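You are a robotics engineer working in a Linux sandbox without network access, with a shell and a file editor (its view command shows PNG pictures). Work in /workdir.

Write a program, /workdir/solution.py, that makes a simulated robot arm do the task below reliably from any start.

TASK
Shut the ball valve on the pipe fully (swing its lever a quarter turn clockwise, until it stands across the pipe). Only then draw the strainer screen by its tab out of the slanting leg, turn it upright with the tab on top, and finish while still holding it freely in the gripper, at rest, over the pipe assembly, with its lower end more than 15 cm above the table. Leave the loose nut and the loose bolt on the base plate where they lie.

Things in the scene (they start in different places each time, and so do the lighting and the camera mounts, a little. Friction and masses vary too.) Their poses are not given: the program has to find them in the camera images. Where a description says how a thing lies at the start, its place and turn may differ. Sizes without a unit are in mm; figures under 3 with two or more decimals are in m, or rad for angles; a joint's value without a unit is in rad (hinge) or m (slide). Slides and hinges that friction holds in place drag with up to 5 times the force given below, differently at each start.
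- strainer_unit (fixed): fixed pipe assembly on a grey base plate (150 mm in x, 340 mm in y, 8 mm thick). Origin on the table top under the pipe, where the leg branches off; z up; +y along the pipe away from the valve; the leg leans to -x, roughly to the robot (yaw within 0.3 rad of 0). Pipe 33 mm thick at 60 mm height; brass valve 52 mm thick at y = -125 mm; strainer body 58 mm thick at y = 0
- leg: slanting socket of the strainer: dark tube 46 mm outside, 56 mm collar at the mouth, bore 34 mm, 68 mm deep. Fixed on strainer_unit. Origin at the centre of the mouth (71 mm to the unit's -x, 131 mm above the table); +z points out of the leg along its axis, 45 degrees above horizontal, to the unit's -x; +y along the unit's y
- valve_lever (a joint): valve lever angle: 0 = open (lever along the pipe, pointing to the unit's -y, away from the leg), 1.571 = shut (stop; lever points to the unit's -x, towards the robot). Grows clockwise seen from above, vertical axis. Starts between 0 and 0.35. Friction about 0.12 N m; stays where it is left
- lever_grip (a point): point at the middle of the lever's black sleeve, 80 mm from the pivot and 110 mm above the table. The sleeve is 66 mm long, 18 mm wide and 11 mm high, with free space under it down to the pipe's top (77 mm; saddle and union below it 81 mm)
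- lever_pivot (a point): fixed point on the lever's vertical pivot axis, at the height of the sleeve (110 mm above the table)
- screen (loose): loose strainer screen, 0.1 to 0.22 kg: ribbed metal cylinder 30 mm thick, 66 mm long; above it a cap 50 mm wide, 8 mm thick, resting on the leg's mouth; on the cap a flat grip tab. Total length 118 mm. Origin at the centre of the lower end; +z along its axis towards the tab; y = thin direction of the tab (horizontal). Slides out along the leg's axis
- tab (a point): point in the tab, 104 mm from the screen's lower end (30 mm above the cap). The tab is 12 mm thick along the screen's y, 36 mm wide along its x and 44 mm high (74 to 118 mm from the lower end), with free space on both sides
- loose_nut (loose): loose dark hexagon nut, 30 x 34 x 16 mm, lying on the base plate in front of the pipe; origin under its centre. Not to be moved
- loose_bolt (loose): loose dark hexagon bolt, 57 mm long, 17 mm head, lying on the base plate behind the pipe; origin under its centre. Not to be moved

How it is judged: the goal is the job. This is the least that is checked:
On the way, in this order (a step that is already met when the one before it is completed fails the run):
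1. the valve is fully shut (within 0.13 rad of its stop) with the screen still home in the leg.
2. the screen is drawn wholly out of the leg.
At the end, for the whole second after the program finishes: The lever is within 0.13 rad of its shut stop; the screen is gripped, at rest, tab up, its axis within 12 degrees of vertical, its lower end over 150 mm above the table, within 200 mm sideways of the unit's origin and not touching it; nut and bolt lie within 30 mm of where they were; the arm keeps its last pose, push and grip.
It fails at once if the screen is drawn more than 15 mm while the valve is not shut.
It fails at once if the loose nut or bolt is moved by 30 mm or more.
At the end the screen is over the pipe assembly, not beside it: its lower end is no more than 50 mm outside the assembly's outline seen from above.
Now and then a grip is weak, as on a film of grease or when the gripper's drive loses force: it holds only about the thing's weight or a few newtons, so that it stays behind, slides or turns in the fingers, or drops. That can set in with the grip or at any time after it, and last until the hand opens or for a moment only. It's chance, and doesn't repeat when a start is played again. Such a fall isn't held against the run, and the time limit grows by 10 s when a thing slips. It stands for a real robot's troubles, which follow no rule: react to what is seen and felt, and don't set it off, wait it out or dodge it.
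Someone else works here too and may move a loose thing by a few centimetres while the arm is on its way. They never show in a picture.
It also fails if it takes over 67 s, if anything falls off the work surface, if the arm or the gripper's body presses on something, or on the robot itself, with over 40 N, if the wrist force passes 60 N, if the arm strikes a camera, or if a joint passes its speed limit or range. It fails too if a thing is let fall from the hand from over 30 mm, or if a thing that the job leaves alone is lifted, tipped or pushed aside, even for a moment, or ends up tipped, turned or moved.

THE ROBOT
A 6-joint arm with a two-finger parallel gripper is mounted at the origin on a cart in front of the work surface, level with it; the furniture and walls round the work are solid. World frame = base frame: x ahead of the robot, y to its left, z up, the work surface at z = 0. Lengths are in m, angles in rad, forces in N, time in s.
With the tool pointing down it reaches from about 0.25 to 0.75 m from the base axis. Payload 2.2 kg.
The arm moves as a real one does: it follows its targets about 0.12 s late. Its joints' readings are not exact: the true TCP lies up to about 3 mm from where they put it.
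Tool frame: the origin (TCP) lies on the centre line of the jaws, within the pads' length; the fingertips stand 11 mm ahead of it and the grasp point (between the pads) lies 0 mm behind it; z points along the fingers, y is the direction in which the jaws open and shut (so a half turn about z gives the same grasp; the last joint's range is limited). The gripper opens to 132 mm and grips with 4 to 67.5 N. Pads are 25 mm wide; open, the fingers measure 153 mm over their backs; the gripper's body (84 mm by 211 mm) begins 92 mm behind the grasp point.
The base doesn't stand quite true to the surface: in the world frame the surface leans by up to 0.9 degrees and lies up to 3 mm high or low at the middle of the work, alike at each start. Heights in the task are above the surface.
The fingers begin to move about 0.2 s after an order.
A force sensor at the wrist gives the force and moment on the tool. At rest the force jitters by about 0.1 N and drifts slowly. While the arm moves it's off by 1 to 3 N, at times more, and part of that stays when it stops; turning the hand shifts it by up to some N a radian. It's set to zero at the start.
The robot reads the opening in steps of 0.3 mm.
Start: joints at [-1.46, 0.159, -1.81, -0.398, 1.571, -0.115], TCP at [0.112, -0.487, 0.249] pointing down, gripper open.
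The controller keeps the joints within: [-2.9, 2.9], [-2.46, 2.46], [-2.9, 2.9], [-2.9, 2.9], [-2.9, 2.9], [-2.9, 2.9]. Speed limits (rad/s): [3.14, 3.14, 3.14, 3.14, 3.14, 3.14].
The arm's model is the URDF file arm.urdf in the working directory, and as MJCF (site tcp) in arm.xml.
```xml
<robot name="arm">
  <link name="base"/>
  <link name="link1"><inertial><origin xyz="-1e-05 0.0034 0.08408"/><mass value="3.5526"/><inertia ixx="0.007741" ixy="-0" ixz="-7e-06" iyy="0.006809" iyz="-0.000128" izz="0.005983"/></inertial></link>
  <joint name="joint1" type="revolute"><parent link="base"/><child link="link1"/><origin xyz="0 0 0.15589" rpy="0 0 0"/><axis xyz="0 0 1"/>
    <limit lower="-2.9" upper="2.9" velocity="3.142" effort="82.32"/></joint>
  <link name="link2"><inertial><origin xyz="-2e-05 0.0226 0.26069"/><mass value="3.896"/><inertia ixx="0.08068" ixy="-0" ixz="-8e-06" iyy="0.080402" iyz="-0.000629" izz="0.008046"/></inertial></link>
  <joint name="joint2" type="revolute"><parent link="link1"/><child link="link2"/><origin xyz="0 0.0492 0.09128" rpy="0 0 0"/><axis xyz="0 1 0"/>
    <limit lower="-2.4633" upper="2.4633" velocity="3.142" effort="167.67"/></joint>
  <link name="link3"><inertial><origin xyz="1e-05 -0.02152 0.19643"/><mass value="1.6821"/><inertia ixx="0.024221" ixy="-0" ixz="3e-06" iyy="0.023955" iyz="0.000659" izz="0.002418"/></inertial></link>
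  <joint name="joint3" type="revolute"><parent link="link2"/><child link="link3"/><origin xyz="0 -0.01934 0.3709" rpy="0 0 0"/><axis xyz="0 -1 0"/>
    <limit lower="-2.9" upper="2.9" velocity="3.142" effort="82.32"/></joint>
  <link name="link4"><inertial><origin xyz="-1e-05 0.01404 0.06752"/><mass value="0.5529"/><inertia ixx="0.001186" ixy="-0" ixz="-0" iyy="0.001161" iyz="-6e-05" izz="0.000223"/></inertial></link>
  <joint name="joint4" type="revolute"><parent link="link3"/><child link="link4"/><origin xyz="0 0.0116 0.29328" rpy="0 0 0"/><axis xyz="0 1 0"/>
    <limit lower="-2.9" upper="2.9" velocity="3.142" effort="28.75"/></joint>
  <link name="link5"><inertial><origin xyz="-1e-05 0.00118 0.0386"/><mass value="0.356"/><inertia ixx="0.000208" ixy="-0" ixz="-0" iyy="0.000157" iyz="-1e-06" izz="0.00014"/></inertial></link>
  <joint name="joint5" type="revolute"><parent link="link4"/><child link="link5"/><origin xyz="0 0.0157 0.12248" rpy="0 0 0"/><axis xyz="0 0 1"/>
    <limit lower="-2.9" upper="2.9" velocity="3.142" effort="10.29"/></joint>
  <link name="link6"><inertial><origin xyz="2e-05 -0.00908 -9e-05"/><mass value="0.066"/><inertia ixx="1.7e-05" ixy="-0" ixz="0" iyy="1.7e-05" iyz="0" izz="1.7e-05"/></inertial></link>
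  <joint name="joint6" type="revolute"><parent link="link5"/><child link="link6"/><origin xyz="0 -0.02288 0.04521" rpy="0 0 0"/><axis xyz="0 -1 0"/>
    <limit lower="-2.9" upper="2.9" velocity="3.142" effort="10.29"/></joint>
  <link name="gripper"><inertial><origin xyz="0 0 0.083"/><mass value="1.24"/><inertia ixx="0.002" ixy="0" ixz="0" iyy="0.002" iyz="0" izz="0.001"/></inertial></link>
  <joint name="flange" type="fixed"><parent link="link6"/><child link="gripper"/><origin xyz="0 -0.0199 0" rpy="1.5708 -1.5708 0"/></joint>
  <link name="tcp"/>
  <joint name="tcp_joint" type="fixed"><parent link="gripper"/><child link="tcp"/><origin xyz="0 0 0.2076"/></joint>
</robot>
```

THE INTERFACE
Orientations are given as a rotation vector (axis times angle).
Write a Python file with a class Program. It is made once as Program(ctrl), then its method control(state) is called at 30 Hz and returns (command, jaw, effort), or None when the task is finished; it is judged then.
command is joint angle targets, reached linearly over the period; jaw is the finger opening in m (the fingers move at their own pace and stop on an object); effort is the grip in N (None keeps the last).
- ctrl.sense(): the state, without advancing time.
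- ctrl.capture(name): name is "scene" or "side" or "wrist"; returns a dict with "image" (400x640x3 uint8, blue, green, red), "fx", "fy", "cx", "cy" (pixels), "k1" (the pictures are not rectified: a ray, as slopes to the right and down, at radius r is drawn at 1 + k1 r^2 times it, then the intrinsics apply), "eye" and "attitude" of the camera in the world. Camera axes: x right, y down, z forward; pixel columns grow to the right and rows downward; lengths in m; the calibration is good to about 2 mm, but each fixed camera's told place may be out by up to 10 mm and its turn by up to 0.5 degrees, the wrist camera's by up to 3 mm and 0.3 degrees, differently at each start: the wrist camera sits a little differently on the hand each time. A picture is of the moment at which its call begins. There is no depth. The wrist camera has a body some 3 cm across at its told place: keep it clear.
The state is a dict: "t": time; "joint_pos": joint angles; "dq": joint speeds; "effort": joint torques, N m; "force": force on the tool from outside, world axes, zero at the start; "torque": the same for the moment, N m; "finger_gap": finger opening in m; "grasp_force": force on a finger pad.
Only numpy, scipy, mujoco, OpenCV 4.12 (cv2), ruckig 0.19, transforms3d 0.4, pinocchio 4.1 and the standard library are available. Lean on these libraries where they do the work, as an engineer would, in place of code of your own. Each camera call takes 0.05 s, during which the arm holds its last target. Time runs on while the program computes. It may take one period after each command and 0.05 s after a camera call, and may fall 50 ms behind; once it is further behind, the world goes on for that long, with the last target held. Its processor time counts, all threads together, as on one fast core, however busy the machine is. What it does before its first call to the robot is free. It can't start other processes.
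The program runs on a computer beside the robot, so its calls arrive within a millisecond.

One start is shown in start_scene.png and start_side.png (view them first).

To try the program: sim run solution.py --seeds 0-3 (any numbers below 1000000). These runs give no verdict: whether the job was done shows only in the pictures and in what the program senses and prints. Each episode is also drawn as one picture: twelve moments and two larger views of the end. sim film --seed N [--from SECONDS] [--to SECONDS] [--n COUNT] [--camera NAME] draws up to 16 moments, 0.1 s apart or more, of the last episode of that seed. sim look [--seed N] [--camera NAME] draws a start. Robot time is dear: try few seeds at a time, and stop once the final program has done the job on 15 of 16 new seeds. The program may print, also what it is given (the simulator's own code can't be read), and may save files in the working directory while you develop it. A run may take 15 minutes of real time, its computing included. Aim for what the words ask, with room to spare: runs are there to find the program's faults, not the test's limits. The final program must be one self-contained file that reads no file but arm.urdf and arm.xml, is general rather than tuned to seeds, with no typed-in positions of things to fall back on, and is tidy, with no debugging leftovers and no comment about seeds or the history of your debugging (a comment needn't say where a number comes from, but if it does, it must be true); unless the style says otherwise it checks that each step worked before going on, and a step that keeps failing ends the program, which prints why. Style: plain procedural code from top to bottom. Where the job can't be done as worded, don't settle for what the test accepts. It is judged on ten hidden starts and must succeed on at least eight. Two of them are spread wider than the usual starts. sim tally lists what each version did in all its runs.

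View /workdir/start_scene.png

View /workdir/start_side.png

```bash
cd /workdir; ls -la; cat arm.xml; sim --help; nproc
```

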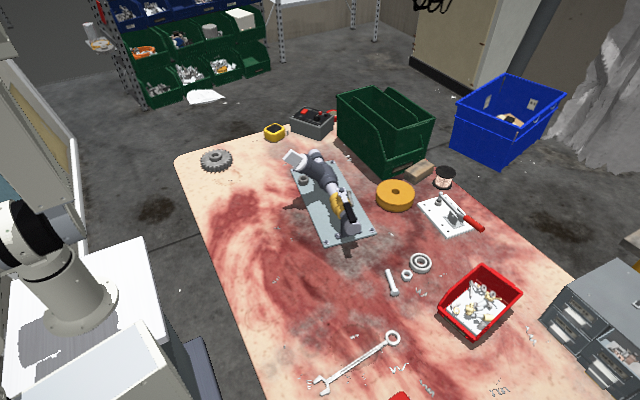

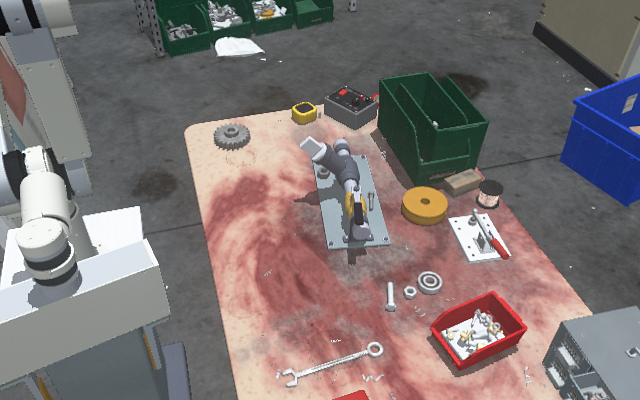

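```text
total 832
drwxr-xr-x  3 agent agent   4096 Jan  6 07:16 .
drwxr-xr-x 23 root  root    4096 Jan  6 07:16 ..
-rw-r--r--  1 agent agent   3021 Jan  1  1970 arm.urdf
-rw-r--r--  1 agent agent   2059 Jan  1  1970 arm.xml
drwxr-xr-x  2 agent agent   4096 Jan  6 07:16 pics
-rw-r--r--  1 agent agent 425235 Jan  1  1970 start_scene.png
-rw-r--r--  1 agent agent 402826 Jan  1  1970 start_side.png
<mujoco model="arm">
  <compiler angle="radian" eulerseq="XYZ"/>
  <worldbody>
    <body name="link1" pos="0 0 0.15589" euler="0 0 0">
      <joint name="joint1" axis="0 0 1" range="-2.9 2.9" armature="1.7"/>
      <inertial pos="-1e-05 0.0034 0.08408" mass="3.5526" fullinertia="0.007741 0.006809 0.005983 -0 -7e-06 -0.000128"/>
      <body name="link2" pos="0 0.0492 0.09128" euler="0 0 0">
        <joint name="joint2" axis="0 1 0" range="-2.4633 2.4633" armature="4.17"/>
        <inertial pos="-2e-05 0.0226 0.26069" mass="3.896" fullinertia="0.08068 0.080402 0.008046 -0 -8e-06 -0.000629"/>
        <body name="link3" pos="0 -0.01934 0.3709" euler="0 0 0">
          <joint name="joint3" axis="0 -1 0" range="-2.9 2.9" armature="1.51"/>
          <inertial pos="1e-05 -0.02152 0.19643" mass="1.6821" fullinertia="0.024221 0.023955 0.002418 -0 3e-06 0.000659"/>
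          <body name="link4" pos="0 0.0116 0.29328" euler="0 0 0">
            <joint name="joint4" axis="0 1 0" range="-2.9 2.9" armature="0.213"/>
            <inertial pos="-1e-05 0.01404 0.06752" mass="0.5529" fullinertia="0.001186 0.001161 0.000223 -0 -0 -6e-05"/>
            <body name="link5" pos="0 0.0157 0.12248" euler="0 0 0">
              <joint name="joint5" axis="0 0 1" range="-2.9 2.9" armature="0.0499"/>
              <inertial pos="-1e-05 0.00118 0.0386" mass="0.356" fullinertia="0.000208 0.000157 0.00014 -0 -0 -1e-06"/>
              <body name="link6" pos="0 -0.02288 0.04521" euler="0 0 0">
                <joint name="joint6" axis="0 -1 0" range="-2.9 2.9" armature="0.04"/>
                <inertial pos="2e-05 -0.00908 -9e-05" mass="0.066" fullinertia="1.7e-05 1.7e-05 1.7e-05 -0 0 0"/>
                <body name="gripper" pos="0 -0.0199 0" euler="1.5708 -1.5708 0">
                  <inertial pos="0 0 0.083" mass="1.24" diaginertia="0.002 0.002 0.001"/>
                  <site name="tcp" pos="0 0 0.2076"/>
                </body>
              </body>
            </body>
          </body>
        </body>
      </body>
    </body>
  </worldbody>
</mujoco>usage: sim [-h] {run,look,film,tally} ...

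positional arguments:
  {run,look,film,tally}

options:
  -h, --help            show this help message and exit
4
```

```bash
cd /workdir; for c in run look film tally; do sim $c --help; done; ls pics; python3 -c "import sys;print(sys.version)"; python3 -c "import mujoco;print(mujoco.__version__)"; pip list 2>/dev/null; for s in 1 2 3 4; do sim look --seed $s; done
```

```text
usage: sim run [-h] [--seeds SEEDS] [--film] program

positional arguments:
  program

options:
  -h, --help     show this help message and exit
  --seeds SEEDS
  --film
usage: sim look [-h] [--seed SEED] [--camera CAMERA]

options:
  -h, --help       show this help message and exit
  --seed SEED
  --camera CAMERA
usage: sim film [-h] [--seed SEED] [--from START] [--to STOP] [--n N]
                [--camera CAMERA]

options:
  -h, --help       show this help message and exit
  --seed SEED
  --from START
  --to STOP
  --n N
  --camera CAMERA
usage: sim tally [-h] [program]

positional arguments:
  program

options:
  -h, --help  show this help message and exit
3.13.15 (main, Aug  5 2026, 12:25:43) [GCC 15.3.0]
3.10.0
picture: /workdir/pics/look_1.png
picture: /workdir/pics/look_2.png
picture: /workdir/pics/look_3.png
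picture: /workdir/pics/look_4.png
```

View /workdir/pics/look_1.png

View /workdir/pics/look_2.png

View /workdir/pics/look_3.png

View /workdir/pics/look_4.png

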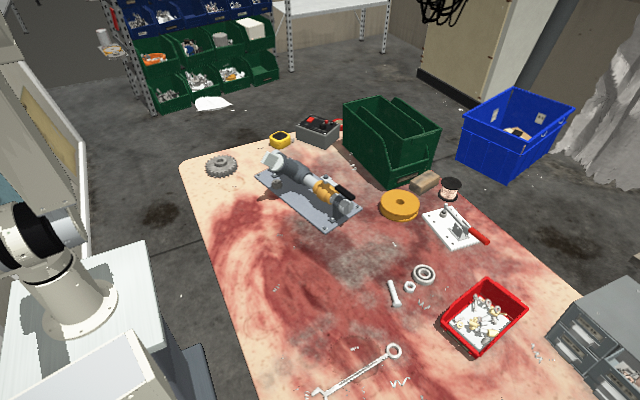

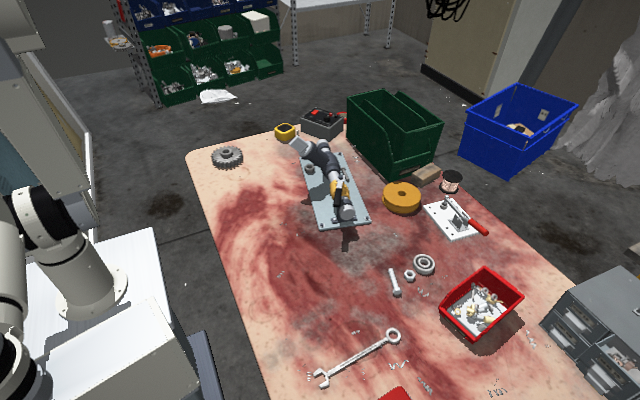

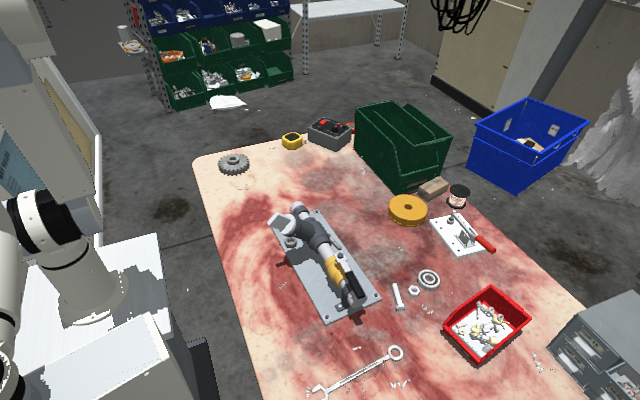

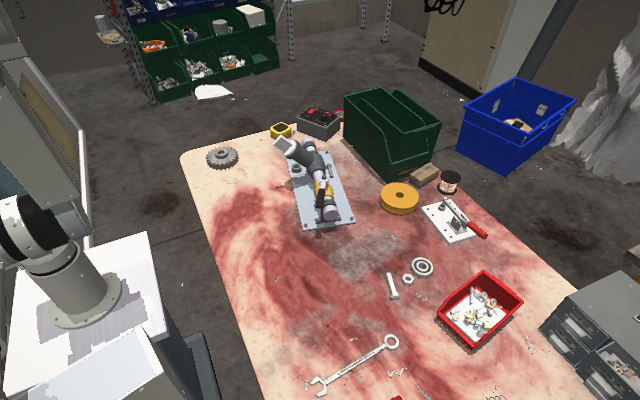

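```bash
cd /workdir; mkdir -p dev data; cat > dev/probe0.py <<'E'
import numpy as np, pickle, cv2, mujoco
from scipy.spatial.transform import Rotation as Rot
class Program:
    def __init__(s, ctrl): s.c=ctrl
    def control(s, st):
        m=mujoco.MjModel.from_xml_path('arm.xml'); d=mujoco.MjData(m); d.qpos[:]=st['joint_pos']; mujoco.mj_kinematics(m,d)
        R=d.site_xmat[0].reshape(3,3); p=d.site_xpos[0]
        print(st); print(p,R)
        for n in ['scene','side','wrist']:
            c=s.c.capture(n); print(n,{k:v for k,v in c.items() if k!='image'})
            cv2.imwrite(f'data/p0_{n}.png',c['image'])
        print(R.T@(c['eye']-p), R.T@Rot.from_rotvec(c['attitude']).as_matrix())
        return None
E
sim run dev/probe0.py --seeds 0
```

```text
seed 0: ran (1.45 s)
  peaks (forces smoothed over 0.04 s; joint_speed as a share of its limit): {'wrist_N': 0.02, 'joint_speed': 0.0}
  printed:
    {'t': 0.0, 'joint_pos': array([-1.45960376,  0.15945444, -1.81064561, -0.39713458,  1.57079637,
           -0.11460451]), 'dq': array([ 0.00065171, -0.0001092 , -0.00052373, -0.00044185, -0.00092418,
           -0.0001083 ]), 'effort': array([ 5.82288552e-02, -1.54476574e+01,  1.18225869e+01, -3.03691861e+00,
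           -3.47293011e-04,  1.55529204e-02]), 'force': array([0., 0., 0.]), 'torque': array([-4.15078871e-05, -5.84029232e-04,  3.53285356e-04]), 'grasp_force': 0.0, 'finger_gap': 0.132354}
    [ 0.111873   -0.48683864  0.24860113] [[ 2.23879440e-01 -9.74616817e-01 -2.37069196e-04]
     [-9.74614464e-01 -2.23879424e-01  2.15657250e-03]
     [-2.15490674e-03 -2.51761177e-04 -9.99997646e-01]]
    scene {'fx': 366.0404769804033, 'fy': 366.0404769804033, 'cx': 319.0593539843972, 'cy': 200.71321337528852, 'k1': 0.018148163793978295, 'eye': array([ 0.26584873, -0.66993583,  0.7301508 ]), 'attitude': array([-2.24854125,  0.54252278, -0.19544582])}
    side {'fx': 575.0448604210891, 'fy': 575.0448604210891, 'cx': 318.43751504541433, 'cy': 191.89533929952074, 'k1': 0.06326782490103286, 'eye': array([ 0.2629762, -0.9891714,  0.9697735]), 'attitude': array([-2.25782474,  0.38324512, -0.13709154])}
    wrist {'fx': 305.2436704545219, 'fy': 305.2436704545219, 'cx': 320.7332114902833, 'cy': 203.7340599706618, 'k1': -0.05462923717212665, 'eye': array([ 0.10546507, -0.56439429,  0.43685976]), 'attitude': array([ 0.3468904 , -3.07363723, -0.3632488 ])}
    [ 0.07374657  0.023561   -0.18842392] [[-9.26363013e-04 -9.72928086e-01 -2.31106213e-01]
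     [ 9.99998967e-01 -1.15532582e-03  8.55394044e-04]
     [-1.09923986e-03 -2.31105182e-01  9.72928151e-01]]
1 run
```

View /workdir/data/p0_wrist.png

```bash
cd /workdir; cat > dev/t.py <<'E'
import numpy as np
from scipy.spatial.transform import Rotation as Rot
R=Rot.from_rotvec([-2.24854125,  0.54252278, -0.19544582]).as_matrix(); e=np.array([ 0.26584873, -0.66993583,  0.7301508 ])
for (u,v,z) in [(335,203,.06),(317,170,.06),(321,190,.06),(333,268,.06),(310,230,.06),(172,157,0),(395,195,.03),(385,110,.15),(380,180,0),(430,170,0),(216,160,0),(260,399,0),(420,262,0),(340,140,0)]:
    d=R@np.array([(u-319)/366,(v-200.7)/366,1]); print(u,v,(e+d*(z-e[2])/d[2]).round(3))
E
python3 dev/t.py; ls pics
```

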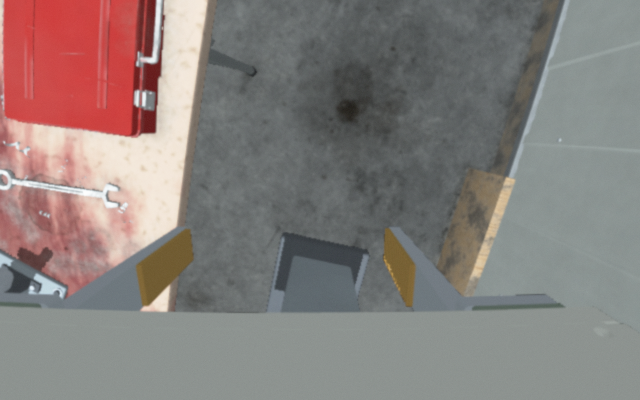

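```text
335 203 [ 0.608 -0.024  0.06 ]
317 170 [0.63  0.132 0.06 ]
321 190 [0.599 0.043 0.06 ]
333 268 [ 0.501 -0.214  0.06 ]
310 230 [ 0.505 -0.082  0.06 ]
172 157 [0.248 0.517 0.   ]
395 195 [ 0.791 -0.046  0.03 ]
385 110 [0.912 0.204 0.15 ]
380 180 [0.814 0.062 0.   ]
430 170 [0.982 0.028 0.   ]
216 160 [0.381 0.423 0.   ]
260 399 [ 0.259 -0.378  0.   ]
420 262 [ 0.722 -0.257  0.   ]
340 140 [0.814 0.325 0.   ]
look_1.png
look_2.png
look_3.png
look_4.png
```

```bash
cd /workdir; cat > dev/probe1.py <<'E'
import numpy as np, pickle, cv2, mujoco, os, glob
from scipy.spatial.transform import Rotation as Rot
M=mujoco.MjModel.from_xml_path('arm.xml'); D=mujoco.MjData(M)
def fk(q):
    D.qpos[:]=q; mujoco.mj_kinematics(M,D); return D.site_xpos[0].copy(), D.site_xmat[0].reshape(3,3).copy()
def ik(p,R,q):
    q=np.array(q,float); J=np.zeros((6,6))
    for i in range(100):
        a,B=fk(q); e=np.r_[p-a,Rot.from_matrix(R@B.T).as_rotvec()]
        if np.abs(e).max()<1e-6: break
        mujoco.mj_comPos(M,D); mujoco.mj_jacSite(M,D,J[:3],J[3:],0)
        dq=J.T@np.linalg.solve(J@J.T+1e-5*np.eye(6),e); q+=dq*min(1,.3/np.abs(dq).max())
    return q
def tool(yaw,pitch): return Rot.from_euler('ZY',[yaw,-pitch]).as_matrix()@np.diag([1,-1,-1.])
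class Program:
    def __init__(s, ctrl): s.c=ctrl; s.g=s.run()
    def control(s, st):
        s.st=st; return next(s.g,None)
    def run(s):
        out=[]
        def cap(n):
            c=s.c.capture(n); c['name']=n; c['q']=s.st['joint_pos']; out.append(c)
        cap('scene');cap('side')
        q=s.st['joint_pos']; g=np.array([0,.1,-1.7,-.3,1.57,0])
        for p,y,pi,T in [((.5,0,.32),0,0,2),((.5,-.08,.25),0,0,1),((.42,.03,.26),0,.35,1)]:
            g=ik(np.array(p),tool(y,pi),g); n=int(T*30)
            for i in range(1,n+1):
                u=i/n; yield q+(g-q)*(10*u**3-15*u**4+6*u**5),.132,None
            for i in range(10): yield g,.132,None
            q=g; cap('wrist'); print(g.round(2), s.st['joint_pos']-g, s.st['force'])
        k=len(glob.glob('data/s1_*.pkl')); k=f"{out[0]['eye'][0]:.5f}"
        pickle.dump(out,open(f'data/s1_{k}.pkl','wb')); print(k)
E
sim run dev/probe1.py --seeds 0-3; python3 - <<'E'
import pickle,glob,cv2,numpy as np
rows=[]
for f in sorted(glob.glob('/workdir/data/s1_*.pkl')):
    o=pickle.load(open(f,'rb')); rows.append(np.hstack([c['image'] for c in o[2:]])); print(f)
cv2.imwrite('/workdir/data/v.png',np.vstack(rows))
E
```

View /workdir/data/v.png

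```text
seed 0: ran (6.55 s)
  peaks (forces smoothed over 0.04 s; joint_speed as a share of its limit): {'wrist_N': 1.52, 'joint_speed': 0.4}
  printed:
    [-0.11  0.11 -1.62 -0.16  1.57 -0.11] [-7.25534834e-04  4.21089251e-04 -4.72762447e-04 -1.96020558e-04
      1.23851484e-05 -2.74337297e-05] [-2.70598587 -1.08443804 -0.4738567 ]
    [-0.27  0.17 -1.79 -0.39  1.57 -0.27] [ 5.42983358e-04 -6.35792286e-04  6.42773771e-04  2.08642239e-04
      9.40825836e-06  1.98007511e-05] [-2.28373211 -1.12591658 -0.3022155 ]
    [-0.08 -0.17 -2.38 -0.99  1.6  -0.08] [-0.00203329  0.00203036  0.00114473  0.00010632 -0.00032061 -0.00054282] [-2.54838367 -1.67379336 -0.92192338]
    0.26585
seed 1: ran (6.55 s)
  peaks (forces smoothed over 0.04 s; joint_speed as a share of its limit): {'wrist_N': 1.53, 'joint_speed': 0.4}
  printed:
    [-0.11  0.11 -1.62 -0.16  1.57 -0.11] [-7.20832863e-04  4.24053123e-04 -4.72309960e-04 -1.98035944e-04
      1.16632546e-05 -2.59730287e-05] [ 0.31478974  1.95612299 -0.22294074]
    [-0.27  0.17 -1.79 -0.39  1.57 -0.27] [ 5.41502334e-04 -6.33831575e-04  6.45753826e-04  2.07358290e-04
      1.23845018e-05  2.12874141e-05] [ 0.89387573  2.33128443 -0.52852103]
    [-0.08 -0.17 -2.38 -0.99  1.6  -0.08] [-0.00203285  0.0020288   0.00114241  0.00011046 -0.00032281 -0.00054285] [0.09132417 2.15852305 0.64549802]
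    0.28375
seed 2: ran (6.55 s)
  peaks (forces smoothed over 0.04 s; joint_speed as a share of its limit): {'wrist_N': 1.53, 'joint_speed': 0.4}
  printed:
    [-0.11  0.11 -1.62 -0.16  1.57 -0.11] [-7.20970745e-04  4.21860943e-04 -4.72070987e-04 -1.96007237e-04
      9.26458362e-06 -2.71160166e-05] [-0.39959837  0.46653721  0.15010806]
    [-0.27  0.17 -1.79 -0.39  1.57 -0.27] [ 5.42040991e-04 -6.31855735e-04  6.45875683e-04  2.09938365e-04
      1.37348464e-05  2.05278019e-05] [-0.19103968  0.56976492  0.51916353]
    [-0.08 -0.17 -2.38 -0.99  1.6  -0.08] [-0.00203037  0.00203139  0.00114484  0.00010687 -0.00031949 -0.00054284] [-0.1146257   0.48787804 -0.26224381]
    0.25992
seed 3: ran (6.55 s)
  peaks (forces smoothed over 0.04 s; joint_speed as a share of its limit): {'wrist_N': 1.53, 'joint_speed': 0.4}
  printed:
    [-0.11  0.11 -1.62 -0.16  1.57 -0.11] [-7.22956198e-04  4.23481192e-04 -4.72243543e-04 -1.97414105e-04
      1.17000631e-05 -2.85193763e-05] [-0.66282114 -0.27769923 -0.29247467]
    [-0.27  0.17 -1.79 -0.39  1.57 -0.27] [ 5.43730409e-04 -6.32651344e-04  6.43358278e-04  2.10257853e-04
      1.32103019e-05  1.74589017e-05] [-0.49781737  0.10887688 -0.28387957]
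    [-0.08 -0.17 -2.38 -0.99  1.6  -0.08] [-0.00203383  0.00202932  0.00114413  0.00010768 -0.00032145 -0.00054355] [-0.50824803 -0.13566182 -0.78173633]
    0.27079
seed 0 drawn, picture: /workdir/pics/film_5_0.png
seed 1 drawn, picture: /workdir/pics/film_5_1.png
seed 2 drawn, picture: /workdir/pics/film_5_2.png
seed 3 drawn, picture: /workdir/pics/film_5_3.png
4 run
/workdir/data/s1_0.25992.pkl
/workdir/data/s1_0.26585.pkl
/workdir/data/s1_0.27079.pkl
/workdir/data/s1_0.28375.pkl
```

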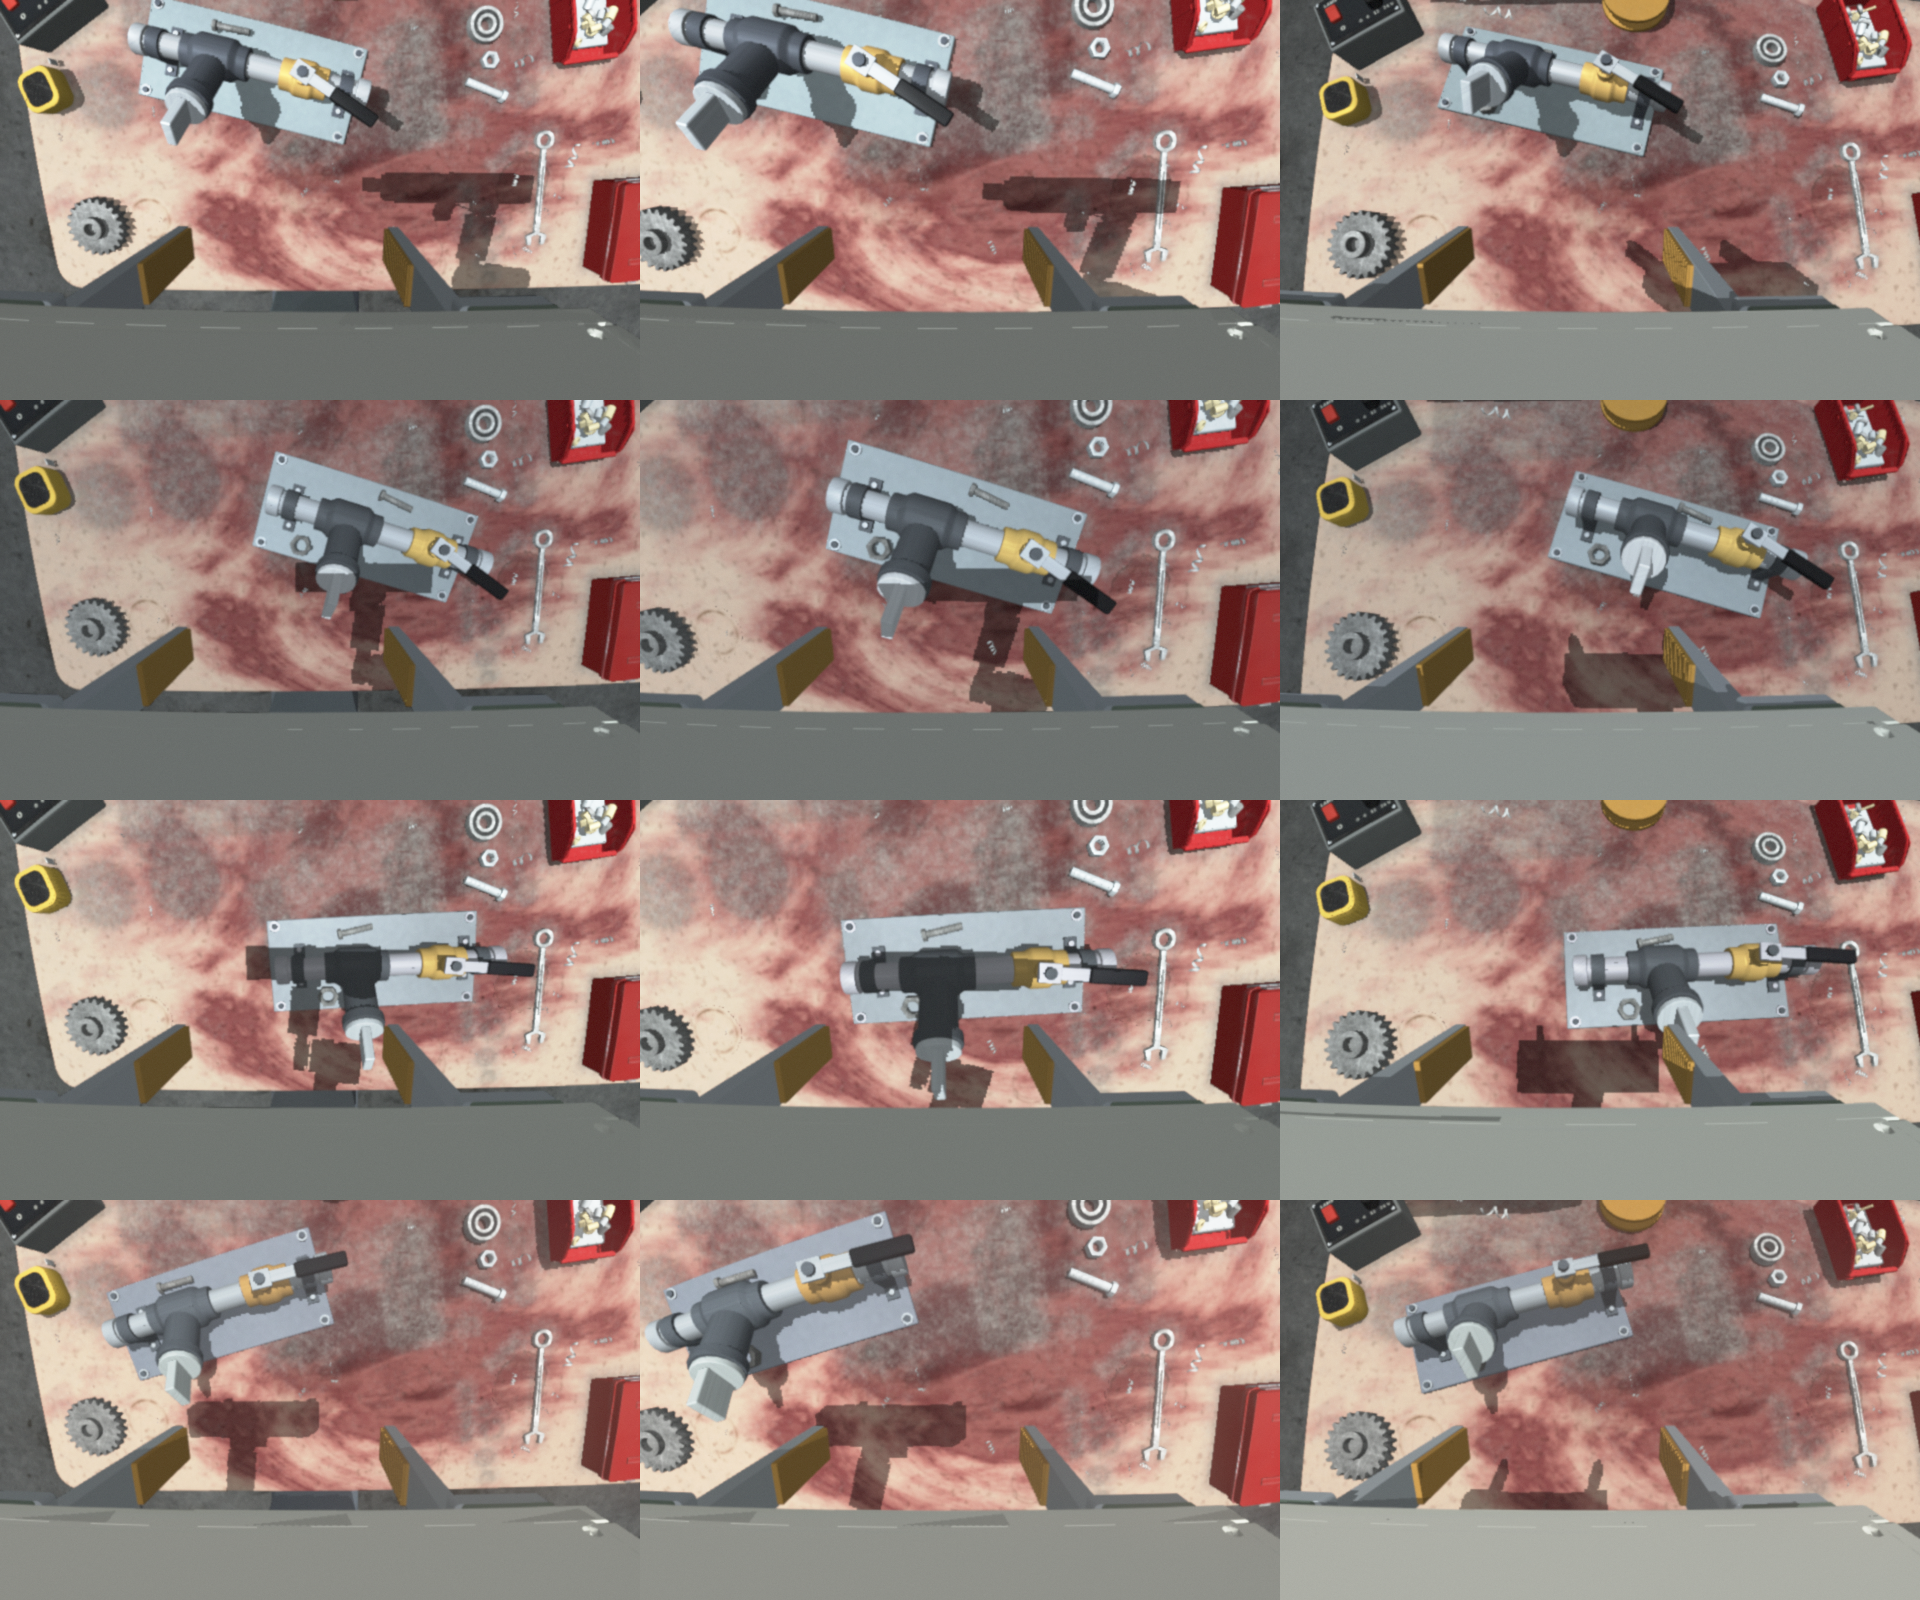

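```bash
cd /workdir; python3 - <<'E'
import pickle,glob,cv2,numpy as np
fs=sorted(glob.glob('/workdir/data/s1_*.pkl'))
o=pickle.load(open(fs[1],'rb')); a=o[3]['image'][20:260,160:500]; b=o[4]['image'][10:250,240:580]
o=pickle.load(open(fs[0],'rb')); c=o[3]['image'][0:240,0:340]; d=o[4]['image'][0:240,110:450]
cv2.imwrite('data/v.png',cv2.resize(np.vstack([np.hstack([a,b]),np.hstack([c,d])]),None,fx=3,fy=3,interpolation=cv2.INTER_CUBIC))
E
```

View /workdir/data/v.png

View /workdir/pics/film_5_3.png

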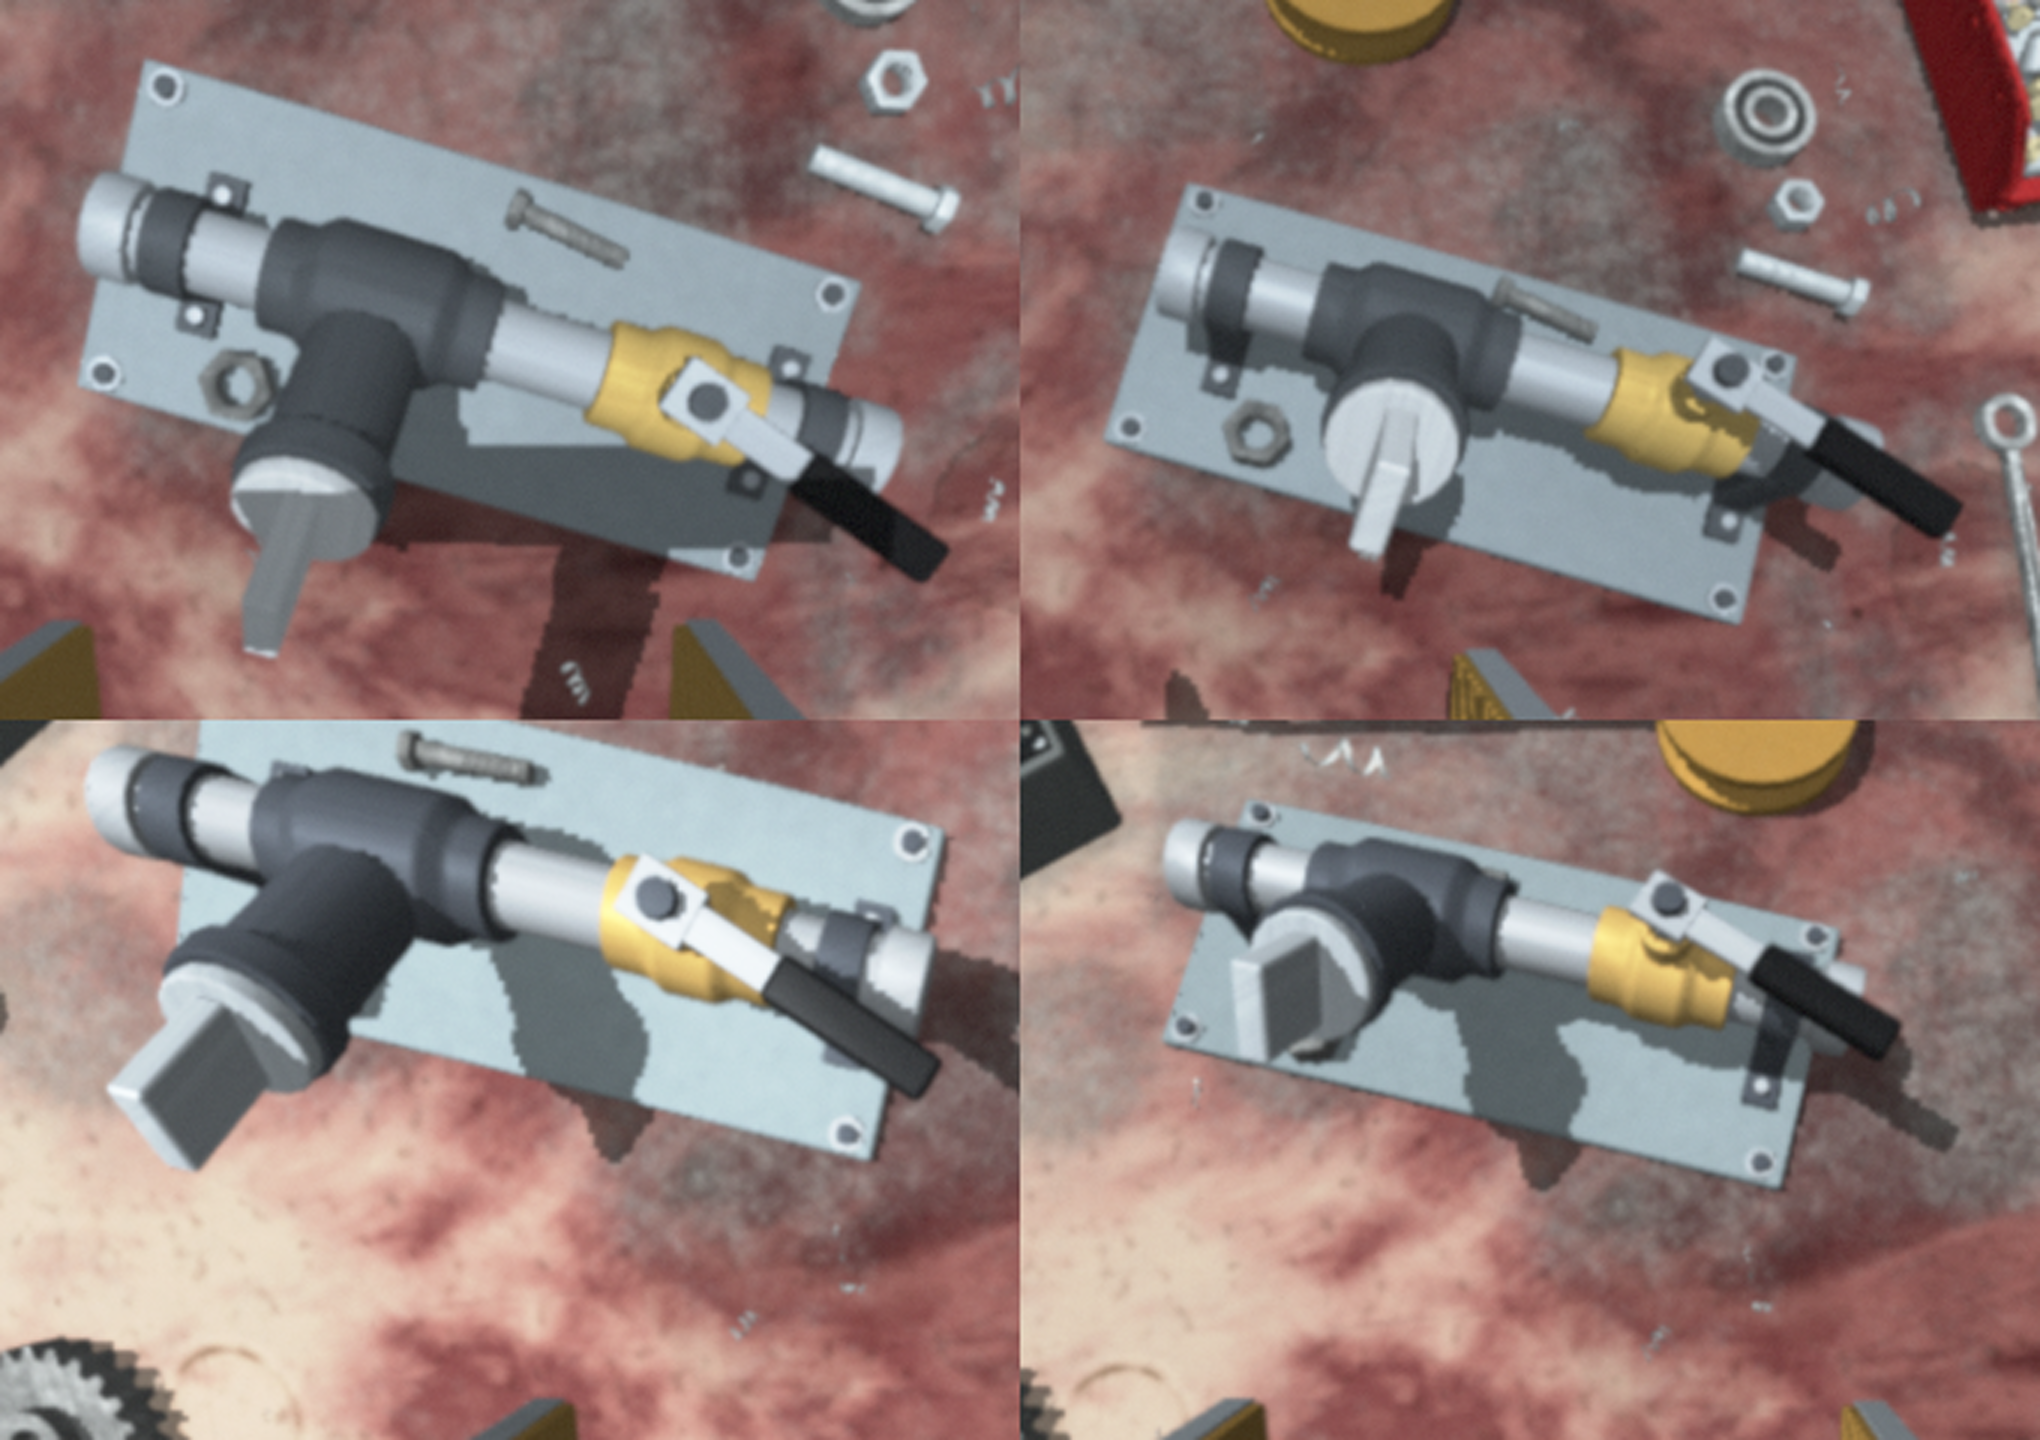

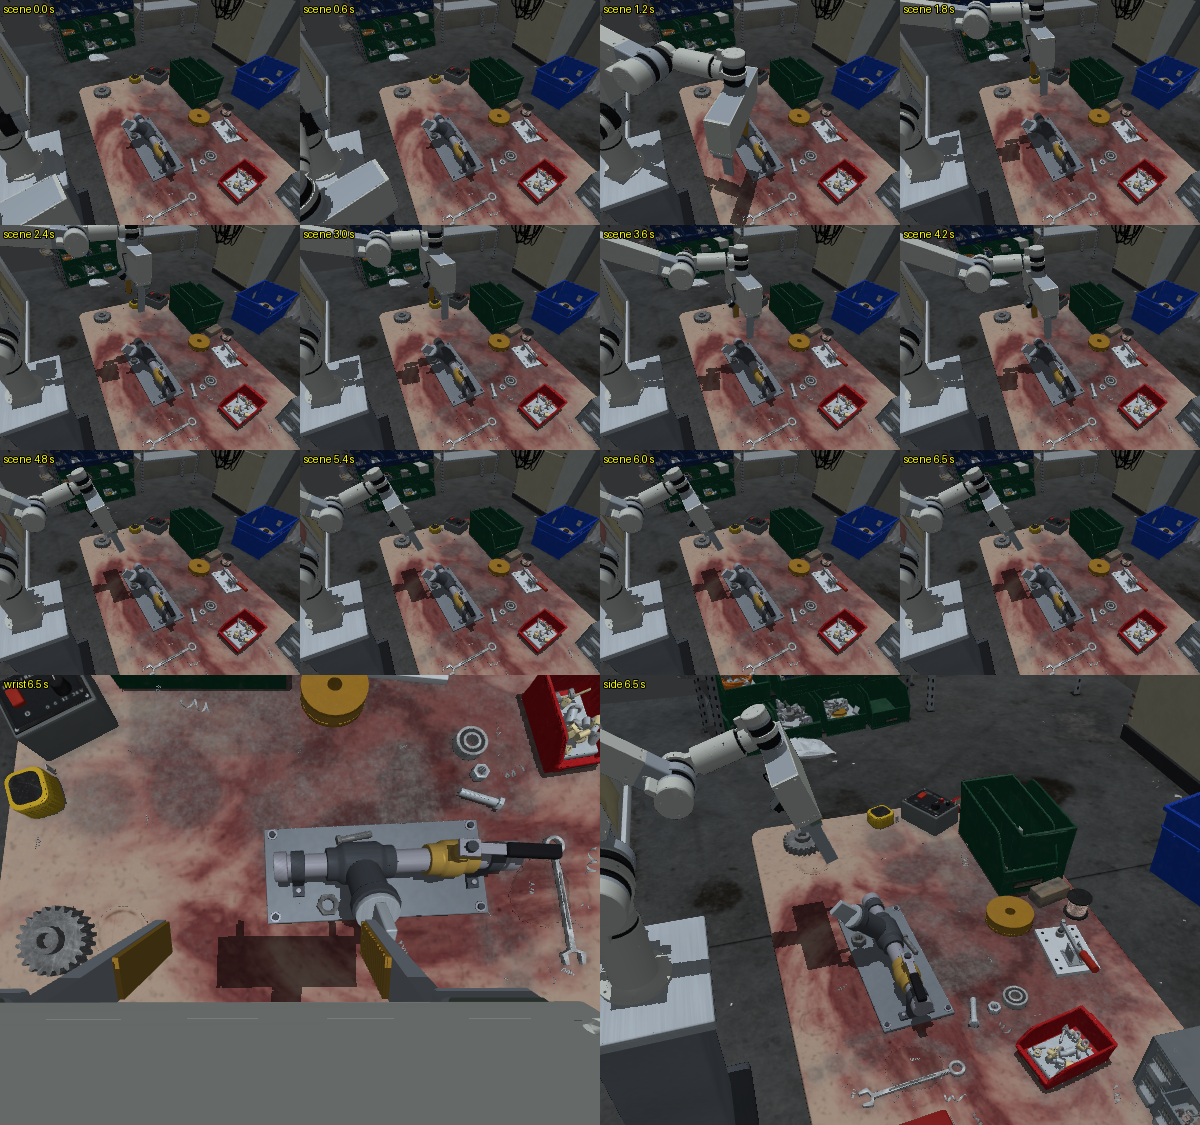

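```bash
cd /workdir; cat > dev/rect.py <<'E'
import pickle,glob,cv2,numpy as np
from scipy.spatial.transform import Rotation as Rot
fs=sorted(glob.glob('/workdir/data/s1_*.pkl'))
o=pickle.load(open(fs[1],'rb')); c=o[3]
R=Rot.from_rotvec(c['attitude']).as_matrix()
def back(u,v,z):
    a=np.array([(u-c['cx'])/c['fx'],(v-c['cy'])/c['fy']]); b=a.copy()
    for i in range(9): b=a/(1+c['k1']*b@b)
    d=R@np.r_[b,1]; return c['eye']+d*(z-c['eye'][2])/d[2]
def B(u,v,z): return back((u-1)/3+160,(v-1)/3+20,z)
P=np.array([B(145,59,.008),B(861,284,.008),B(755,580,.008),B(79,385,.008)])
print(P, np.linalg.norm(P-np.roll(P,1,0),axis=1))
y=P[0]-P[1]+P[3]-P[2]; y/=np.linalg.norm(y); x=np.cross(y,[0,0,1]); piv=B(708,401,.118); O=piv+.125*y; O[2]=0
print(O,np.arctan2(x[1],x[0]),(P.mean(0)-O)@x,(P.mean(0)-O)@y)
ims=[]
for z in (.06,.112):
    Y,X=np.meshgrid(.15-np.arange(1600)*.00025,.06-np.arange(480)*.00025)
    W=O+X[...,None]*x+Y[...,None]*y+[0,0,z]; C=(W-c['eye'])@R; s=C[...,:2]/C[...,2:]; s*=1+c['k1']*(s**2).sum(-1,keepdims=True)
    im=cv2.remap(c['image'],(s[...,0]*c['fx']+c['cx']).astype('f'),(s[...,1]*c['fy']+c['cy']).astype('f'),cv2.INTER_CUBIC)
    for k in range(0,1600,40):
        cv2.line(im,(k,0),(k,20),(0,255,0)); 
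        if k%80==0: cv2.putText(im,str(150-k//4),(k-12,35),0,.45,(0,255,0))
    ims.append(im)
cv2.imwrite('data/v.png',np.vstack(ims))
E
python3 dev/rect.py
```

View /workdir/data/v.png

```text
[[ 0.69414754  0.04438153  0.008     ]
 [ 0.59818257 -0.27719185  0.008     ]
 [ 0.45776878 -0.23693337  0.008     ]
 [ 0.55260587  0.0858126   0.008     ]] [0.14748078 0.33558713 0.14607113 0.33639119]
[ 0.58744694 -0.06216297  0.        ] -0.28790223675868143 -0.0016834413130456987 -0.03577004034370263
```

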